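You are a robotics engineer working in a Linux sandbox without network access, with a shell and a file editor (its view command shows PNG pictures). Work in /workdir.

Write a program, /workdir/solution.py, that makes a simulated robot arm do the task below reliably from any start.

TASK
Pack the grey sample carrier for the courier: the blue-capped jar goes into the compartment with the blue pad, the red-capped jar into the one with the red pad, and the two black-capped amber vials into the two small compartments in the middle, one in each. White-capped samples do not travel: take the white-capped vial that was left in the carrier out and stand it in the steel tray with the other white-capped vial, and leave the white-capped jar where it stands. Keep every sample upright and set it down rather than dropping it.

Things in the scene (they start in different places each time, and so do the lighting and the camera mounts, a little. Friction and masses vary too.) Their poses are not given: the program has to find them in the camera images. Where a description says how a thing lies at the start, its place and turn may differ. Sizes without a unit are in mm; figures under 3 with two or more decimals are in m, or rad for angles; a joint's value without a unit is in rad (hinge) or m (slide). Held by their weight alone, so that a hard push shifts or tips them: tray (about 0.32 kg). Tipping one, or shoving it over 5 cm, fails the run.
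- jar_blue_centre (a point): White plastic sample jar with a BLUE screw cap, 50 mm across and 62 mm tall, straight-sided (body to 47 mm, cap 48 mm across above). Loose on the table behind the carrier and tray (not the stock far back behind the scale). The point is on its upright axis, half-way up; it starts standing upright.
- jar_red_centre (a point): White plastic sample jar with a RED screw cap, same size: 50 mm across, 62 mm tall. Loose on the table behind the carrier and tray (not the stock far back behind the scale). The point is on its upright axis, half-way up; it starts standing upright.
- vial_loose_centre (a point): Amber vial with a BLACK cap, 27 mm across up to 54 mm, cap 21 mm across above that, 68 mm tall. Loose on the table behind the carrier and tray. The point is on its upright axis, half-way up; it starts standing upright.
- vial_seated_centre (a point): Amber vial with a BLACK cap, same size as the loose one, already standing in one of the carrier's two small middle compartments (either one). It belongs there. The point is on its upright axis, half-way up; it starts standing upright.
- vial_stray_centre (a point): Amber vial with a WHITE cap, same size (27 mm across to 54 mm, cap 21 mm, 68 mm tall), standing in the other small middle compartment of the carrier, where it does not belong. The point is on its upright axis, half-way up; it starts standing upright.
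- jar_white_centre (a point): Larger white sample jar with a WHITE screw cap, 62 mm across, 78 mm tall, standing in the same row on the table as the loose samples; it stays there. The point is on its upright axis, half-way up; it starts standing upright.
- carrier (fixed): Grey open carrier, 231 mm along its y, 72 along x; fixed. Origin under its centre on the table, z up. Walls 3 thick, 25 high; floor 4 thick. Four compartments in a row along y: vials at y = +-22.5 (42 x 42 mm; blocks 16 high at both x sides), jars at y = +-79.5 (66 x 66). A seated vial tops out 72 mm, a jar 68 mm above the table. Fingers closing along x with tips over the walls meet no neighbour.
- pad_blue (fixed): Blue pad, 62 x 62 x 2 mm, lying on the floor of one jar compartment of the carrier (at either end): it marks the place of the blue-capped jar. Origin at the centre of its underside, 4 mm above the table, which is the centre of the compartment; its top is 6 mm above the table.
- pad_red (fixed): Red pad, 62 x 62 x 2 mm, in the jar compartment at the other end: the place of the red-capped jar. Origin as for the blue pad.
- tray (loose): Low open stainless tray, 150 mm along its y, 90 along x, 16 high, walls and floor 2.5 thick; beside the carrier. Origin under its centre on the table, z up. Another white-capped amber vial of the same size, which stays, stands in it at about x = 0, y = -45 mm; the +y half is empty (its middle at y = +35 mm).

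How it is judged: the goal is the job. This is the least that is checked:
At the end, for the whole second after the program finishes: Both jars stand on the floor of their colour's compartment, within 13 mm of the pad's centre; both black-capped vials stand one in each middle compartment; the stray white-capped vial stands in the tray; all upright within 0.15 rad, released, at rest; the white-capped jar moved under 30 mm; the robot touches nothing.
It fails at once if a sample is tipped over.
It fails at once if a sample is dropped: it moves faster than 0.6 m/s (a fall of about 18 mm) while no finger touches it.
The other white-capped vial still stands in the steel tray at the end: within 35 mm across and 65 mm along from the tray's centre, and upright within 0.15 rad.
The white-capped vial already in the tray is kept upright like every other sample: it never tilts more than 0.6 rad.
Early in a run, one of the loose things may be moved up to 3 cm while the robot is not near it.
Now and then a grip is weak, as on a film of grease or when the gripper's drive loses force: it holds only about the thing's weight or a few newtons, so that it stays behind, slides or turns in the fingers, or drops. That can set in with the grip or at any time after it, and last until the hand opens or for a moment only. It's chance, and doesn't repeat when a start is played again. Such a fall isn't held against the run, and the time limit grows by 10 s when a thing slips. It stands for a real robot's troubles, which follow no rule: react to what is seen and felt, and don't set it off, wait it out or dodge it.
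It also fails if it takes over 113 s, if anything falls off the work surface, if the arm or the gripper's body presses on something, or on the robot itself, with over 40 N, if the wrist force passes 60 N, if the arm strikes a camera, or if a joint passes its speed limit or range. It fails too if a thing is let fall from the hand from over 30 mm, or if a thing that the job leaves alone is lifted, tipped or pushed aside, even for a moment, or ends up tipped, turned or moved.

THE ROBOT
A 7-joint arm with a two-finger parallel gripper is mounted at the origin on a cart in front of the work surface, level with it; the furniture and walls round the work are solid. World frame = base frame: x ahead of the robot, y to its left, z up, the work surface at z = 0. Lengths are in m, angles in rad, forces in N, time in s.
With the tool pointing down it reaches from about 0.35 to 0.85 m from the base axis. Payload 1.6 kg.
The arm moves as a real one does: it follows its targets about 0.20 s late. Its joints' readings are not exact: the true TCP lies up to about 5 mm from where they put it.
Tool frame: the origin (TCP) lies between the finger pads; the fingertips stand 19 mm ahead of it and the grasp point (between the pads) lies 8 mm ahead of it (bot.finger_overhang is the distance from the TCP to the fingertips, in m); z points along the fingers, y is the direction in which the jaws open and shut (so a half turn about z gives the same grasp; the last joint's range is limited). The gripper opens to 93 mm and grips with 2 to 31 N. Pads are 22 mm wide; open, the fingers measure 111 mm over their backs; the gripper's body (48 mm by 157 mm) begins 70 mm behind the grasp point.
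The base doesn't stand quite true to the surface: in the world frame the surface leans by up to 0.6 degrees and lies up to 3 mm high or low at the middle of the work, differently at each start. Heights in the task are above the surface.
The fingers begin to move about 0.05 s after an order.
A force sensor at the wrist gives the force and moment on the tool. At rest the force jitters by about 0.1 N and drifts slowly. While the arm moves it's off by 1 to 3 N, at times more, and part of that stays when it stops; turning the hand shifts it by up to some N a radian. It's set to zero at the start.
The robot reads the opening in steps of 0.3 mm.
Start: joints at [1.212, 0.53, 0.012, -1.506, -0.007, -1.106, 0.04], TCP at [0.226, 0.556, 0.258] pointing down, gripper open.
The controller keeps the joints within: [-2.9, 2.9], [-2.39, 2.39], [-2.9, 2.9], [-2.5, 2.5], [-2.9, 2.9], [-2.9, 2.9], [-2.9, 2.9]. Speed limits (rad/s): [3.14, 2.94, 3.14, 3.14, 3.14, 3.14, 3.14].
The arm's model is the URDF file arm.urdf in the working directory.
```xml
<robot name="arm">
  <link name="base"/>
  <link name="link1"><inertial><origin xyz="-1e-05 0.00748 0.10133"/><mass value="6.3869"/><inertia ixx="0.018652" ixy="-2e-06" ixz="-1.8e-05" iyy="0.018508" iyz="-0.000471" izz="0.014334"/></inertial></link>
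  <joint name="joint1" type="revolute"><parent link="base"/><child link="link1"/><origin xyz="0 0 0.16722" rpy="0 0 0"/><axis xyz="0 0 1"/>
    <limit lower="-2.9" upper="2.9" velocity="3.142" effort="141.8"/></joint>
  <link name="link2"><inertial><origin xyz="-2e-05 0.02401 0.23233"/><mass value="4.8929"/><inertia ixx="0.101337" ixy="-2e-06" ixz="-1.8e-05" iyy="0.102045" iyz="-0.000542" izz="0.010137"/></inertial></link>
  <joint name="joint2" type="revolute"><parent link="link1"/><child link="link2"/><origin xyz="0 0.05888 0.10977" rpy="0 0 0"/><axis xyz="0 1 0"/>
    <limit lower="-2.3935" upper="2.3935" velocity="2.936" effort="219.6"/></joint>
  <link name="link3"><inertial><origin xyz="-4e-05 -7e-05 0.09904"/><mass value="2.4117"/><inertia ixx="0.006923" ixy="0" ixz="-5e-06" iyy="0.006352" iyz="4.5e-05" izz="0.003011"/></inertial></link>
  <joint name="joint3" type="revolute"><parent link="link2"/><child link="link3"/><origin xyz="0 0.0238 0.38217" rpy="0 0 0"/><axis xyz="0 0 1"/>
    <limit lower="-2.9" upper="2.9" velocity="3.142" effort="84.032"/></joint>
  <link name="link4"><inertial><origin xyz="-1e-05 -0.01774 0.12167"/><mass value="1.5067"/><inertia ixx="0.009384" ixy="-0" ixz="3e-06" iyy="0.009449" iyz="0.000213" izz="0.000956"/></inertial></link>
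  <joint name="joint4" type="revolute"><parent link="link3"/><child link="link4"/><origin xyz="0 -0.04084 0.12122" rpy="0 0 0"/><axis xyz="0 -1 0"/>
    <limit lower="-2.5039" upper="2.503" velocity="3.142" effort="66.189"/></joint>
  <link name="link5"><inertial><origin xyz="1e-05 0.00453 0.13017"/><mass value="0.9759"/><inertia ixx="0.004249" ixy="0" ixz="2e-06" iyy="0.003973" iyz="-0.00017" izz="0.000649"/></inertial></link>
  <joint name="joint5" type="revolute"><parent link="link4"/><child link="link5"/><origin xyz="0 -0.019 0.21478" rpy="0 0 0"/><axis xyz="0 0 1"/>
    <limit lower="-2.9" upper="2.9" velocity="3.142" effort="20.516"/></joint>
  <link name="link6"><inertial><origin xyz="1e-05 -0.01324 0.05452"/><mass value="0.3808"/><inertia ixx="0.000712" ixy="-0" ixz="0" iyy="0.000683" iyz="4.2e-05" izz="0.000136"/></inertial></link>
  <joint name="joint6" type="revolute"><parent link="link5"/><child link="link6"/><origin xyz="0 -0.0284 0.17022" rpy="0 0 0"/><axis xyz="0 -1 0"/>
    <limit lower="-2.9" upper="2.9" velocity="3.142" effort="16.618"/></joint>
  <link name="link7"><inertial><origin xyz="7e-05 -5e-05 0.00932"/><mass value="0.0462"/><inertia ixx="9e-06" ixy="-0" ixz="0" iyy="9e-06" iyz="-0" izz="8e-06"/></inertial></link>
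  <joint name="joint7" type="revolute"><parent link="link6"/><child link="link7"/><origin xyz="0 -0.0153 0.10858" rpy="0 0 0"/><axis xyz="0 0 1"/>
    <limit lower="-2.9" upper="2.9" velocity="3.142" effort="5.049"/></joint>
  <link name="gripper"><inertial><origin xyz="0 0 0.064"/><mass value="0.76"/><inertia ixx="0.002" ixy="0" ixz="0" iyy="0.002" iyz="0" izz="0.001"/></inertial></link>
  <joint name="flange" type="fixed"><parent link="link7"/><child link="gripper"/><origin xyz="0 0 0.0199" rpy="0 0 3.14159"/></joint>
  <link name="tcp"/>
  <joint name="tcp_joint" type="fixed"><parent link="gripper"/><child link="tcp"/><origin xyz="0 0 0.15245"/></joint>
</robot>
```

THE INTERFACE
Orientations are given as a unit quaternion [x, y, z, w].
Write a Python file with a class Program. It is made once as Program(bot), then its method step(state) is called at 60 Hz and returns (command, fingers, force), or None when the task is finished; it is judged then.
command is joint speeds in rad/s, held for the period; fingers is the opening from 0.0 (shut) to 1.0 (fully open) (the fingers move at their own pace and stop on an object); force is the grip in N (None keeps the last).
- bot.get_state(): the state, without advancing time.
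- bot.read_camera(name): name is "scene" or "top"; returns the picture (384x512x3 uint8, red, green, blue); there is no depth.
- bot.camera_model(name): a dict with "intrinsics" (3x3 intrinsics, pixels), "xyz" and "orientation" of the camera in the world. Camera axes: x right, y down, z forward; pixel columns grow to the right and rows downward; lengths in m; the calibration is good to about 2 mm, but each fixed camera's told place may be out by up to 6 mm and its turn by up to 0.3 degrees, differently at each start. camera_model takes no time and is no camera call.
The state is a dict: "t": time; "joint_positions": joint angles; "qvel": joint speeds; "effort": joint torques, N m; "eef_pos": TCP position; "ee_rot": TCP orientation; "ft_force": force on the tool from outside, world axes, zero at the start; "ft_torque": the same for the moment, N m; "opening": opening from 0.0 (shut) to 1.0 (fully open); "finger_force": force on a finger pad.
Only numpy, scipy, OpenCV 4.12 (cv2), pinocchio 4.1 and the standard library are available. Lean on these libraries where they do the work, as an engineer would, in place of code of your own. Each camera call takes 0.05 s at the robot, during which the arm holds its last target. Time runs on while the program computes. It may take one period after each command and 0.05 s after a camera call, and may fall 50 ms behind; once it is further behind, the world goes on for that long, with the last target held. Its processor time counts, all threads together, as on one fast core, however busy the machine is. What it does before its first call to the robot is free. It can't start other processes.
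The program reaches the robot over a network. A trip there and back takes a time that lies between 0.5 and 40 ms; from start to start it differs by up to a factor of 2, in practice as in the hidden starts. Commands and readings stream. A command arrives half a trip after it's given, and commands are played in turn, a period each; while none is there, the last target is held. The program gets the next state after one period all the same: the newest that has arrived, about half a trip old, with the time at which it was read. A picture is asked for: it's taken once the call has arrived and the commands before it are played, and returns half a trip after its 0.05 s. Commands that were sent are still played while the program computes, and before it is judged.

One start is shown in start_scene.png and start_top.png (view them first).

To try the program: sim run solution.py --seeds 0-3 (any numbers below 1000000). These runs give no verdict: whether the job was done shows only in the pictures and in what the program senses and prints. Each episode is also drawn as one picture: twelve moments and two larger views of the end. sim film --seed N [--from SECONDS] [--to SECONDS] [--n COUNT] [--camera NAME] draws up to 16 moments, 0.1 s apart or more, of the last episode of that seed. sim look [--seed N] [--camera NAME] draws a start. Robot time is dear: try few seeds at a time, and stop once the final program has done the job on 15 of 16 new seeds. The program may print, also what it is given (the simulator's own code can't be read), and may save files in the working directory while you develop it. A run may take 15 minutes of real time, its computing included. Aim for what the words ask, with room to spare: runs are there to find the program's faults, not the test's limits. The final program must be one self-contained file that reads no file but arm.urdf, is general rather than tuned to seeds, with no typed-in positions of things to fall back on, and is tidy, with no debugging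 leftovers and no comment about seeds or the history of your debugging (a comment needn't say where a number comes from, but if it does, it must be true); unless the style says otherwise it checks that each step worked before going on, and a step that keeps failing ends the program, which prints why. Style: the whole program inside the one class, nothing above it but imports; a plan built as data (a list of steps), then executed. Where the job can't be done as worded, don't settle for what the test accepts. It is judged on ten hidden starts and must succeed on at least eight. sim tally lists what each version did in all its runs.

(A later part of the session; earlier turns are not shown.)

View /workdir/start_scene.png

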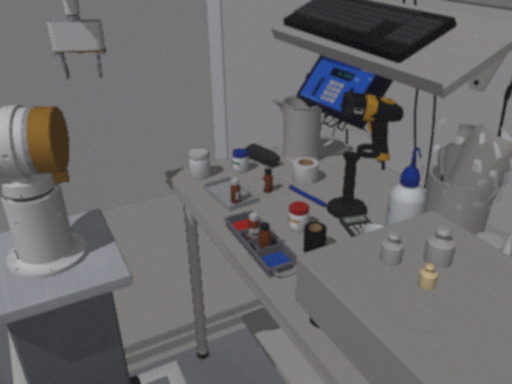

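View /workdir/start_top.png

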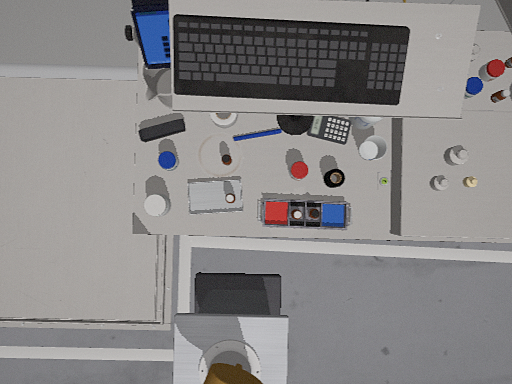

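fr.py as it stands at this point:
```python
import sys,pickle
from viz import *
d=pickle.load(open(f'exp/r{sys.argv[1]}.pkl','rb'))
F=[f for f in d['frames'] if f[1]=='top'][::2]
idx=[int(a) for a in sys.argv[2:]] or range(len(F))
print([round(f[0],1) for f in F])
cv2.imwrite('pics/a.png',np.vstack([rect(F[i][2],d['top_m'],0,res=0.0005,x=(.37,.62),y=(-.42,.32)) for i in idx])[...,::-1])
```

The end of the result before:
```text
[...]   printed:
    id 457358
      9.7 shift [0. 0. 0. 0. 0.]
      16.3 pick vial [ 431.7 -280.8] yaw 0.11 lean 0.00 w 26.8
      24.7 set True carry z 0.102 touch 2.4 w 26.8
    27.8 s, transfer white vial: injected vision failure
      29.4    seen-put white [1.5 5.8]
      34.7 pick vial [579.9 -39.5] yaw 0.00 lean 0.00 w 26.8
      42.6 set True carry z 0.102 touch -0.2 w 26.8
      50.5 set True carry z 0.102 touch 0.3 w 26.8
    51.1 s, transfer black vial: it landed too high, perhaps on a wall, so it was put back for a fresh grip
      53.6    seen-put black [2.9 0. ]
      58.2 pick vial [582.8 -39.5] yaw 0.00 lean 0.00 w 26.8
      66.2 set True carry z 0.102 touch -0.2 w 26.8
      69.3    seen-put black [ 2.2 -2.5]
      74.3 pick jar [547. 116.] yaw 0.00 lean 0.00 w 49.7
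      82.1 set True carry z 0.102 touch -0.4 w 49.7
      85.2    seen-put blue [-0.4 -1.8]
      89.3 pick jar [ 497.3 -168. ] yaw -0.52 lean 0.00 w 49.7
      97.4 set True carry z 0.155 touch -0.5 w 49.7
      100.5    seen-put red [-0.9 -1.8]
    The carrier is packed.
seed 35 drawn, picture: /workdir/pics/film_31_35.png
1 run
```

```bash
cd /workdir; md5sum solution.py; sim run solution.py --seeds 5000-5003; sim run solution.py --seeds 5004-5007
```

```text
05138ed82e11d2757cabf3c3d67f05a2  solution.py
seed 5000: ran (81.2 s, 0.85 s of it while the program computed)
  peaks (forces smoothed over 0.04 s; joint_speed as a share of its limit): {'wrist_N': 17.14, 'joint_speed': 0.66}
  printed:
    The carrier is packed.
seed 5001: ran (92.66 s, 1.02 s of it while the program computed)
  peaks (forces smoothed over 0.04 s; joint_speed as a share of its limit): {'wrist_N': 15.79, 'joint_speed': 0.64}
  printed:
    70.9 s, transfer red jar: it slipped out of the fingers
    The carrier is packed.
seed 5002: ran (77.89 s, 0.99 s of it while the program computed)
  peaks (forces smoothed over 0.04 s; joint_speed as a share of its limit): {'wrist_N': 16.83, 'joint_speed': 0.67}
  printed:
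    The carrier is packed.
seed 5003: ran (74.42 s, 0.79 s of it while the program computed)
  peaks (forces smoothed over 0.04 s; joint_speed as a share of its limit): {'wrist_N': 18.04, 'joint_speed': 0.58}
  printed:
    The carrier is packed.
seed 5000 drawn, picture: /workdir/pics/film_35_5000.png
seed 5001 drawn, picture: /workdir/pics/film_35_5001.png
seed 5002 drawn, picture: /workdir/pics/film_35_5002.png
seed 5003 drawn, picture: /workdir/pics/film_35_5003.png
4 run
seed 5004: ran (76.7 s, 0.73 s of it while the program computed)
  peaks (forces smoothed over 0.04 s; joint_speed as a share of its limit): {'wrist_N': 15.85, 'joint_speed': 0.65}
  printed:
    The carrier is packed.
seed 5005: ran (78.08 s, 0.75 s of it while the program computed)
  peaks (forces smoothed over 0.04 s; joint_speed as a share of its limit): {'wrist_N': 17.13, 'joint_speed': 0.66}
  printed:
    The carrier is packed.
seed 5006: ran (73.53 s, 0.79 s of it while the program computed)
  peaks (forces smoothed over 0.04 s; joint_speed as a share of its limit): {'wrist_N': 18.52, 'joint_speed': 0.65}
  printed:
    The carrier is packed.
seed 5007: ran (73.57 s, 0.77 s of it while the program computed)
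  peaks (forces smoothed over 0.04 s; joint_speed as a share of its limit): {'wrist_N': 13.5, 'joint_speed': 0.62}
  printed:
    The carrier is packed.
seed 5004 drawn, picture: /workdir/pics/film_39_5004.png
seed 5005 drawn, picture: /workdir/pics/film_39_5005.png
seed 5006 drawn, picture: /workdir/pics/film_39_5006.png
seed 5007 drawn, picture: /workdir/pics/film_39_5007.png
4 run
```

```bash
cd /workdir; sim run solution.py --seeds 5008-5011; sim run solution.py --seeds 5012-5015; cat > sheet.py <<'E'
import cv2,glob,numpy as np
for j in range(2):
    o=[]
    for s in range(5000+8*j,5008+8*j):
        im=cv2.imread(glob.glob(f'pics/film_*_{s}.png')[0])[675:]
        t=np.hstack([im[110:300,140:500],im[130:320,760:1060]]); t=cv2.resize(t,None,fx=1.5,fy=1.5,interpolation=cv2.INTER_CUBIC)
        o.append(cv2.putText(t,str(s),(5,22),0,.8,(0,0,255),2))
    cv2.imwrite(f'pics/s{j}.png',np.vstack([np.hstack(o[i:i+2]) for i in range(0,8,2)]))
E
python3 sheet.py
```

View /workdir/pics/s0.png

View /workdir/pics/s1.png

```text
seed 5008: ran (75.86 s, 0.71 s of it while the program computed)
  peaks (forces smoothed over 0.04 s; joint_speed as a share of its limit): {'wrist_N': 18.17, 'joint_speed': 0.59}
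  printed:
    The carrier is packed.
seed 5009: ran (92.94 s, 0.78 s of it while the program computed)
  peaks (forces smoothed over 0.04 s; joint_speed as a share of its limit): {'wrist_N': 14.93, 'joint_speed': 0.66}
  printed:
    71.5 s: poor grip (50 mm, 2.9 N), letting go
    73.8 s, transfer red jar: it slipped out of the fingers
    The carrier is packed.
seed 5010: ran (82.98 s, 0.68 s of it while the program computed)
  peaks (forces smoothed over 0.04 s; joint_speed as a share of its limit): {'wrist_N': 16.19, 'joint_speed': 0.62}
  printed:
    The carrier is packed.
seed 5011: ran (79.76 s, 0.74 s of it while the program computed)
  peaks (forces smoothed over 0.04 s; joint_speed as a share of its limit): {'wrist_N': 17.34, 'joint_speed': 0.66}
  printed:
    The carrier is packed.
seed 5008 drawn, picture: /workdir/pics/film_43_5008.png
seed 5009 drawn, picture: /workdir/pics/film_43_5009.png
seed 5010 drawn, picture: /workdir/pics/film_43_5010.png
seed 5011 drawn, picture: /workdir/pics/film_43_5011.png
4 run
seed 5012: ran (74.76 s, 0.71 s of it while the program computed)
  peaks (forces smoothed over 0.04 s; joint_speed as a share of its limit): {'wrist_N': 19.0, 'joint_speed': 0.55}
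  printed:
    The carrier is packed.
seed 5013: ran (76.62 s, 0.71 s of it while the program computed)
  peaks (forces smoothed over 0.04 s; joint_speed as a share of its limit): {'wrist_N': 18.63, 'joint_speed': 0.68}
  printed:
    The carrier is packed.
seed 5014: ran (72.75 s, 0.72 s of it while the program computed)
  peaks (forces smoothed over 0.04 s; joint_speed as a share of its limit): {'wrist_N': 17.16, 'joint_speed': 0.6}
  printed:
    The carrier is packed.
seed 5015: ran (84.37 s, 0.72 s of it while the program computed)
  peaks (forces smoothed over 0.04 s; joint_speed as a share of its limit): {'wrist_N': 17.93, 'joint_speed': 0.67}
  printed:
    50.0 s: poor grip (50 mm, 4.2 N), letting go
    The carrier is packed.
seed 5012 drawn, picture: /workdir/pics/film_47_5012.png
seed 5013 drawn, picture: /workdir/pics/film_47_5013.png
seed 5014 drawn, picture: /workdir/pics/film_47_5014.png
seed 5015 drawn, picture: /workdir/pics/film_47_5015.png
4 run
```

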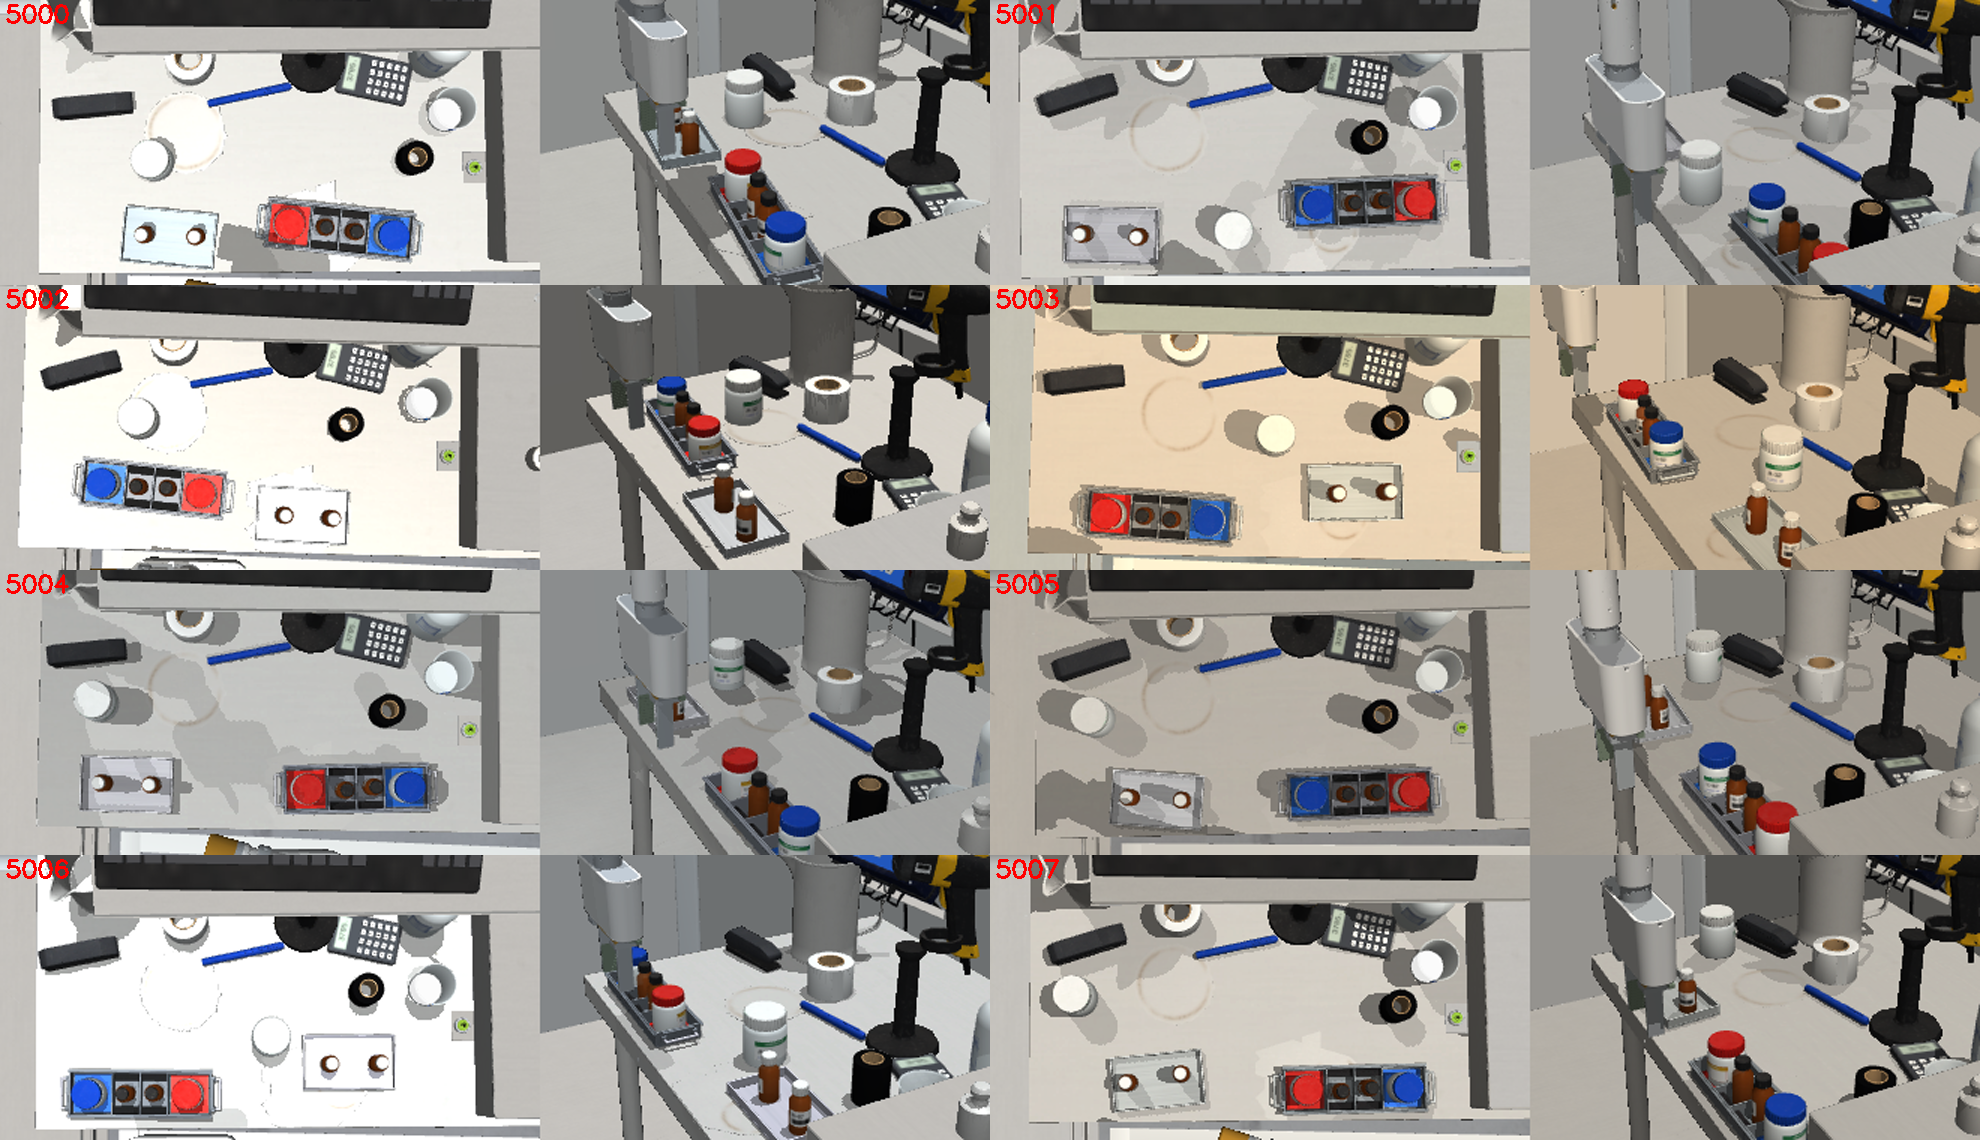

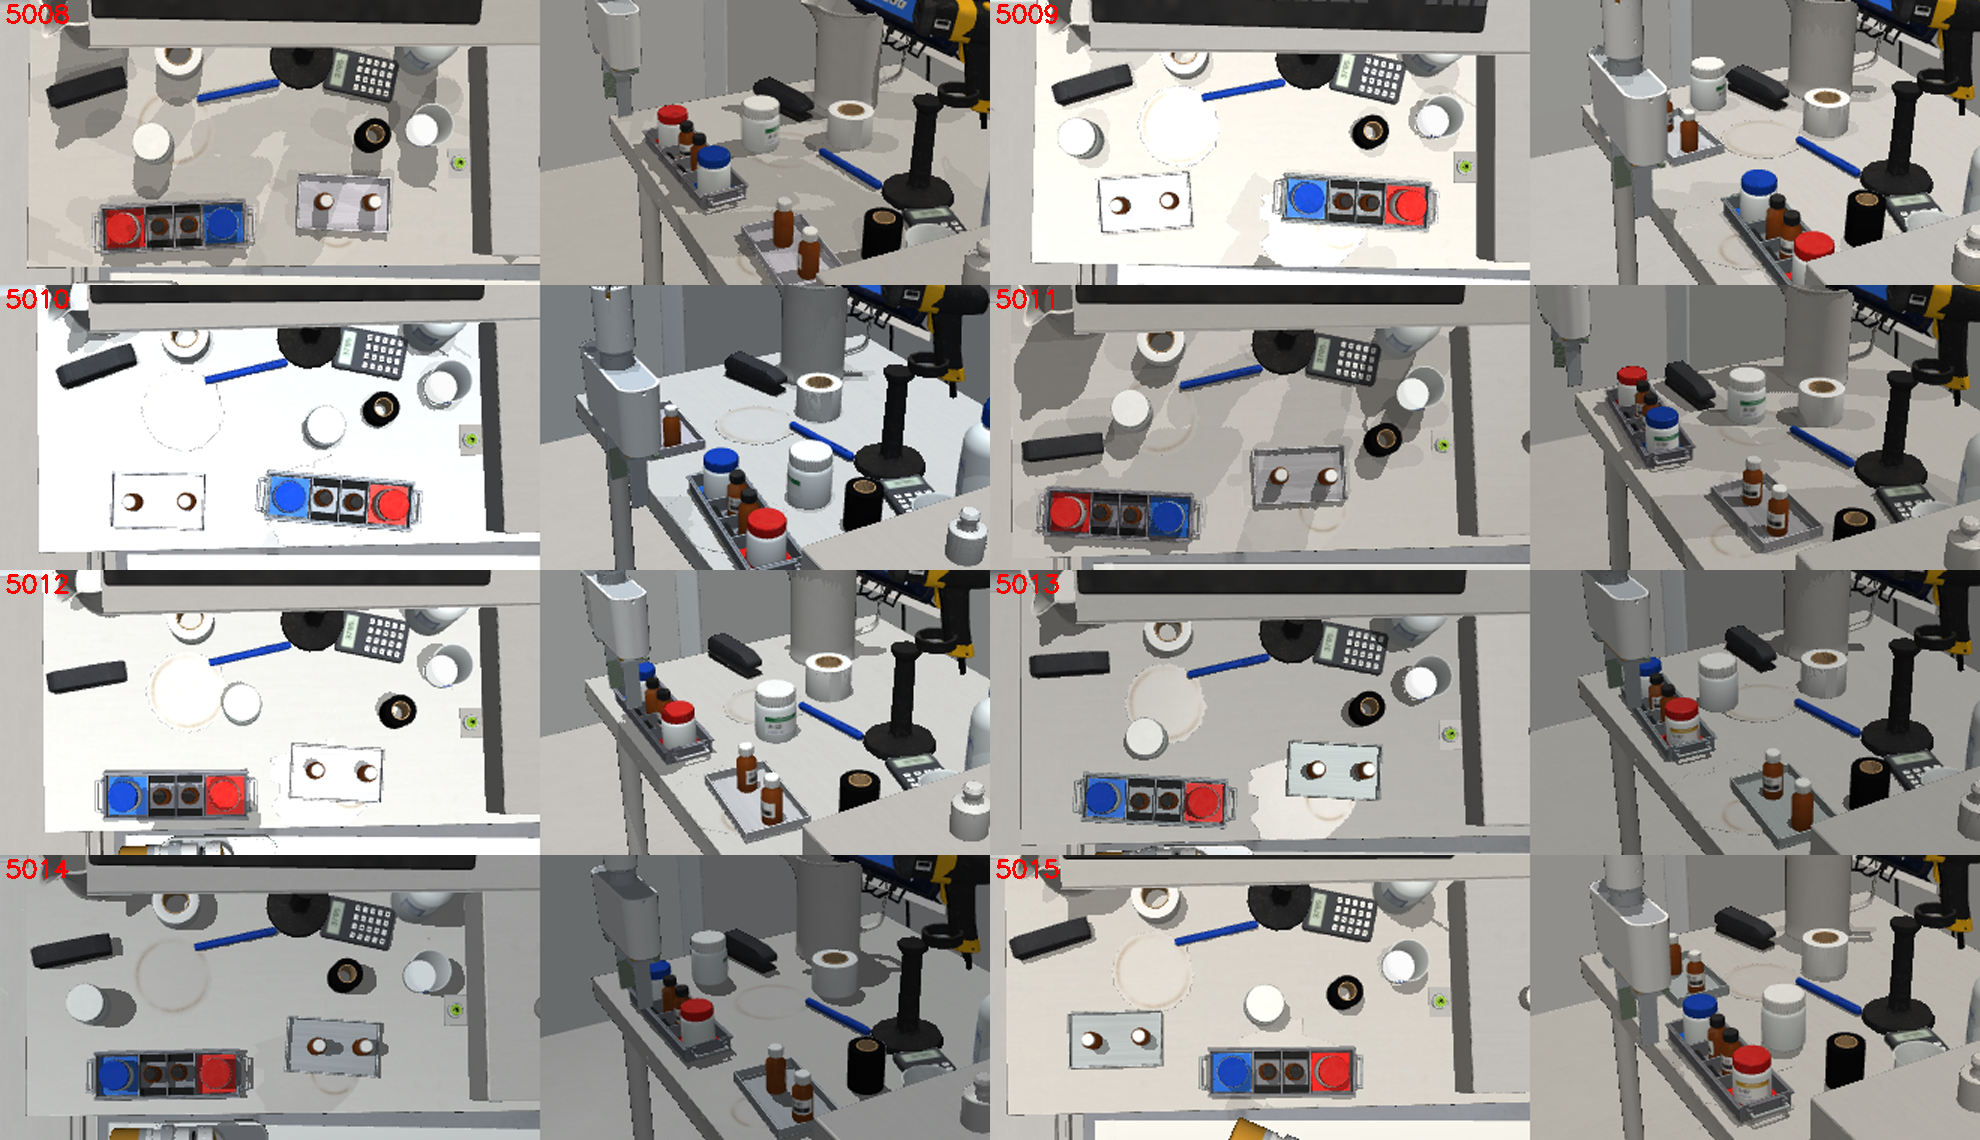

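```bash
cd /workdir; mkdir -p cmp; for s in $(seq 5000 5015); do p=$(sim film --seed $s --from 0 --to 200 --n 2 --camera top | awk '/picture/{print $2}'); cp $p cmp/$s.png; done
python3 - <<'E'
import cv2,numpy as np
o=[]
for s in range(5000,5016):
    im=cv2.imread(f'cmp/{s}.png'); 
    if s==5000: print(im.shape)
    h,w=im.shape[:2]; W=h*4//3; a,b=[cv2.cvtColor(im[:,i*W:(i+1)*W],cv2.COLOR_BGR2GRAY) for i in (0,1)]
    t=np.dstack([b,b,a])[int(.24*h):int(.68*h),int(.2*W):int(.85*W)]; t=cv2.resize(t,(490,250),interpolation=cv2.INTER_CUBIC)
    o.append(cv2.putText(t,str(s),(5,22),0,.7,(0,0,255),2))
cv2.imwrite('pics/a.png',np.vstack([np.hstack(o[i:i+4]) for i in range(0,16,4)]))
E
p=$(sim film --seed 5001 --from 68.5 --to 72 --n 8 | awk '/picture/{print $2}'); q=$(sim film --seed 5009 --from 72.3 --to 75 --n 8 | awk '/picture/{print $2}')
python3 -c "
import cv2,numpy as np
cv2.imwrite('pics/b.png',cv2.resize(np.vstack([cv2.imread('$p'),cv2.imread('$q')]),None,fx=1.5,fy=1.5,interpolation=cv2.INTER_CUBIC))"; sim tally; md5sum solution.py; grep -n -i -E "seed|debug" solution.py
```

View /workdir/pics/a.png

View /workdir/pics/b.png

```text
(450, 1200, 3)
version 1, probe.py: 2 runs, on seeds 0-1; peak wrist force 0 N, highest fall 0 mm, largest shift of a thing to be left alone 0 mm
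version 2, probe.py: 10 runs, on seeds 2-11; peak wrist force 0 N, highest fall 0 mm, largest shift of a thing to be left alone 0 mm
version 3, exp1.py: 1 runs, on seeds 0; peak wrist force 40 N, highest fall 0 mm, largest shift of a thing to be left alone 0 mm
version 4, exp2.py: 1 runs, on seeds 0; peak wrist force 8 N, highest fall 0 mm, largest shift of a thing to be left alone 0 mm
version 5, dev.py: 1 runs, on seeds 0; peak wrist force 17 N, highest fall 0 mm, largest shift of a thing to be left alone 0 mm
version 6, dev.py: 4 runs, on seeds 1-4; peak wrist force 17 N, highest fall 0 mm, largest shift of a thing to be left alone 0 mm
version 7, dev.py: 6 runs, on seeds 20-25; peak wrist force 19 N, highest fall 1 mm, largest shift of a thing to be left alone 0 mm
version 8, dev.py: 5 runs, on seeds 30-34; peak wrist force 20 N, highest fall 0 mm, largest shift of a thing to be left alone 0 mm
version 9, fault.py: 1 runs, on seeds 35; peak wrist force 18 N, highest fall 0 mm, largest shift of a thing to be left alone 0 mm
version 10, solution.py as it stands: 16 runs, on seeds 5000-5015; peak wrist force 19 N, highest fall 4 mm, largest shift of a thing to be left alone 0 mm
05138ed82e11d2757cabf3c3d67f05a2  solution.py
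```

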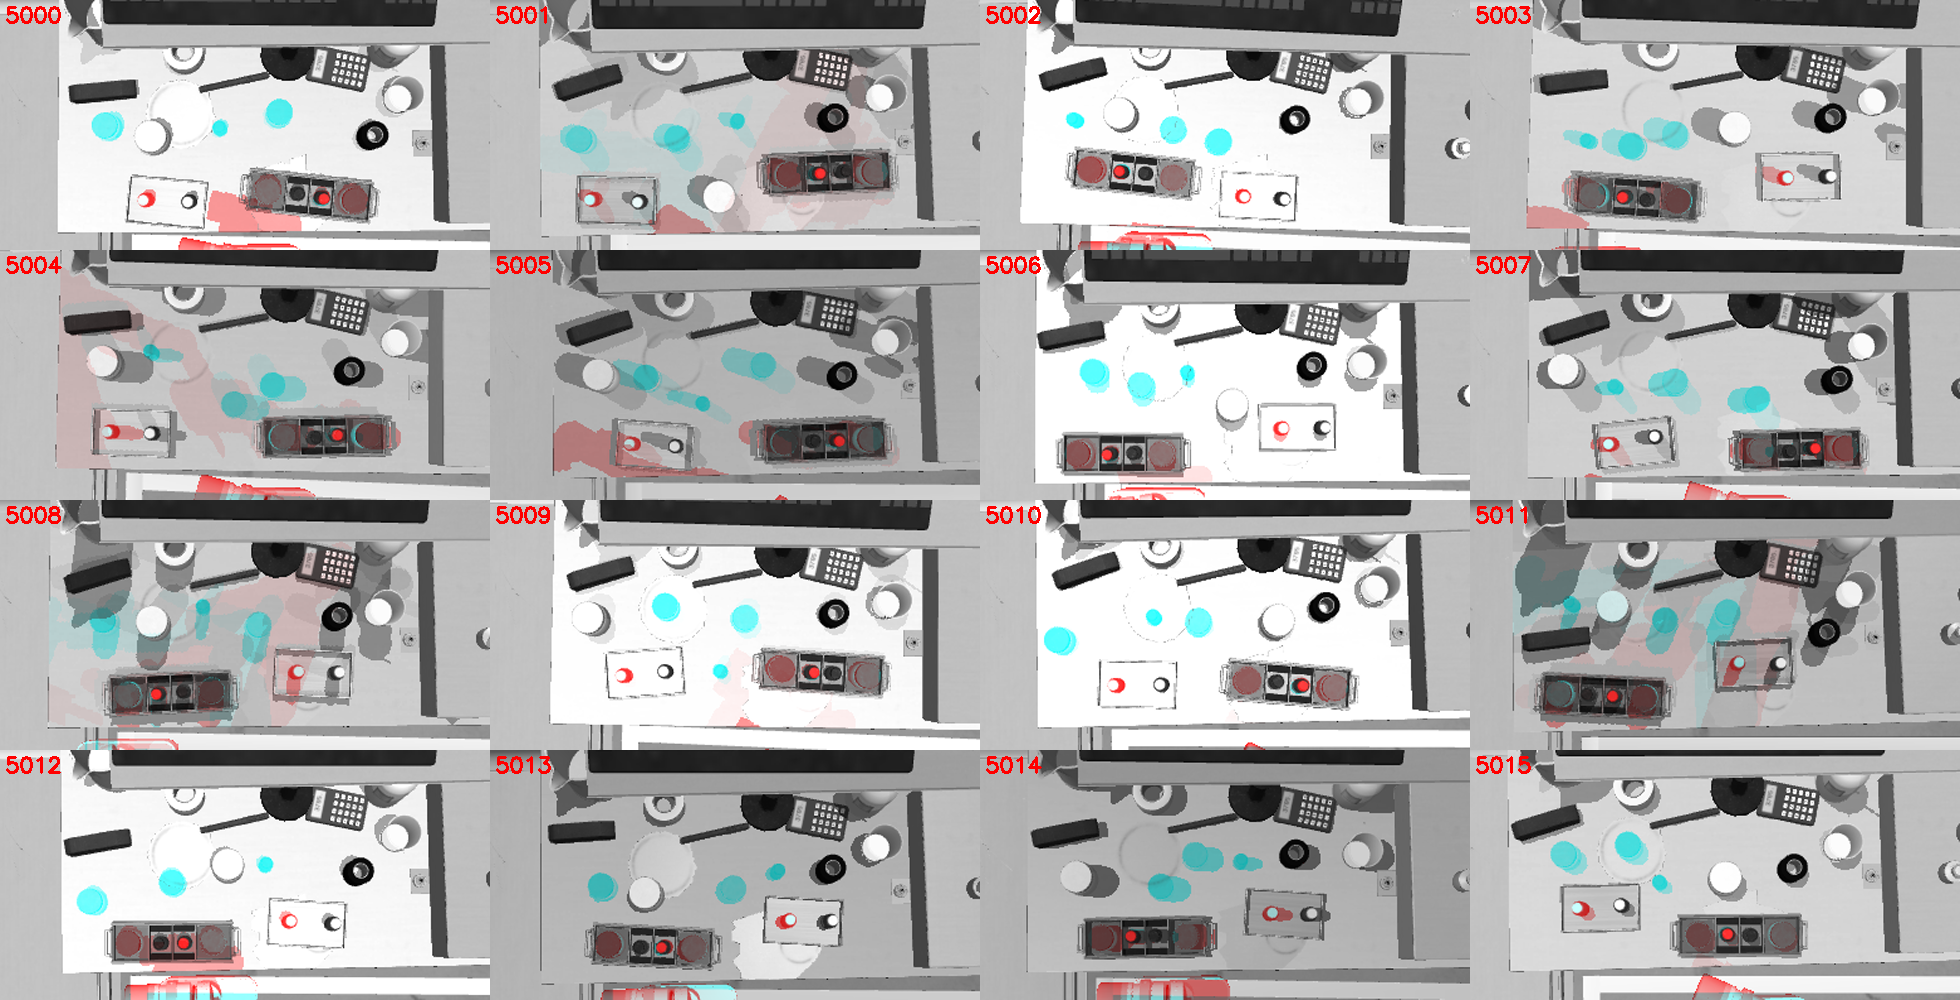

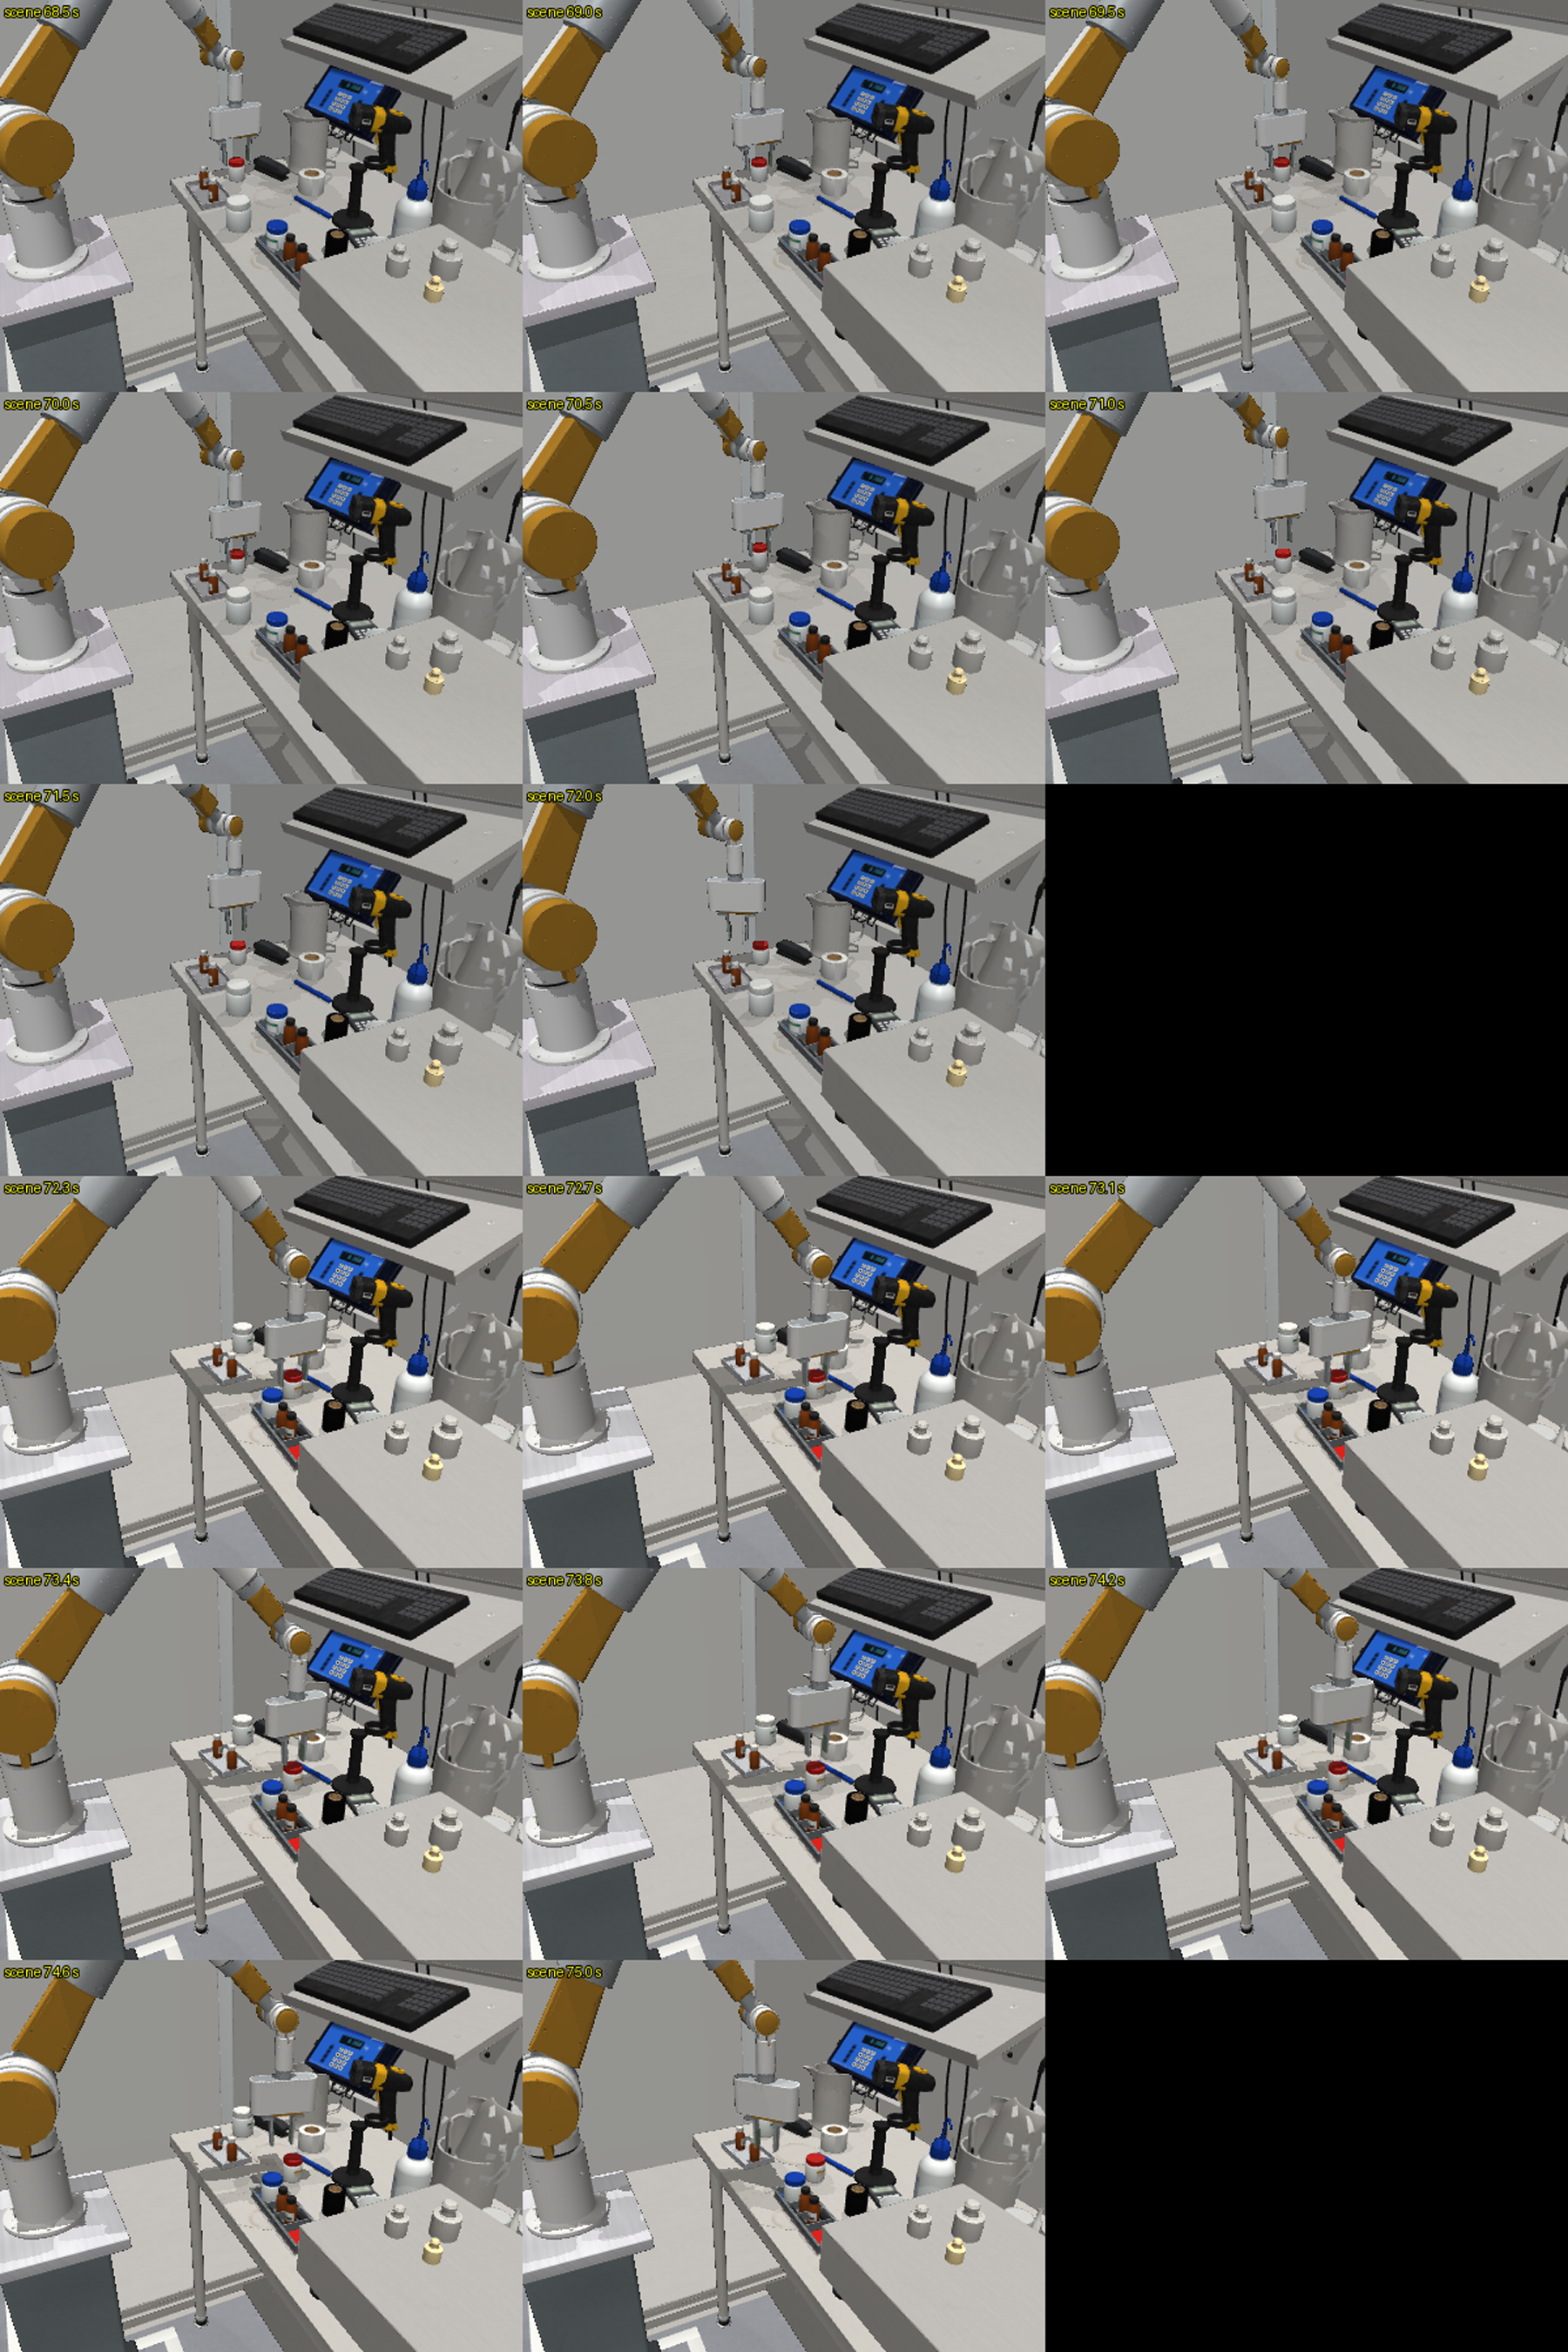

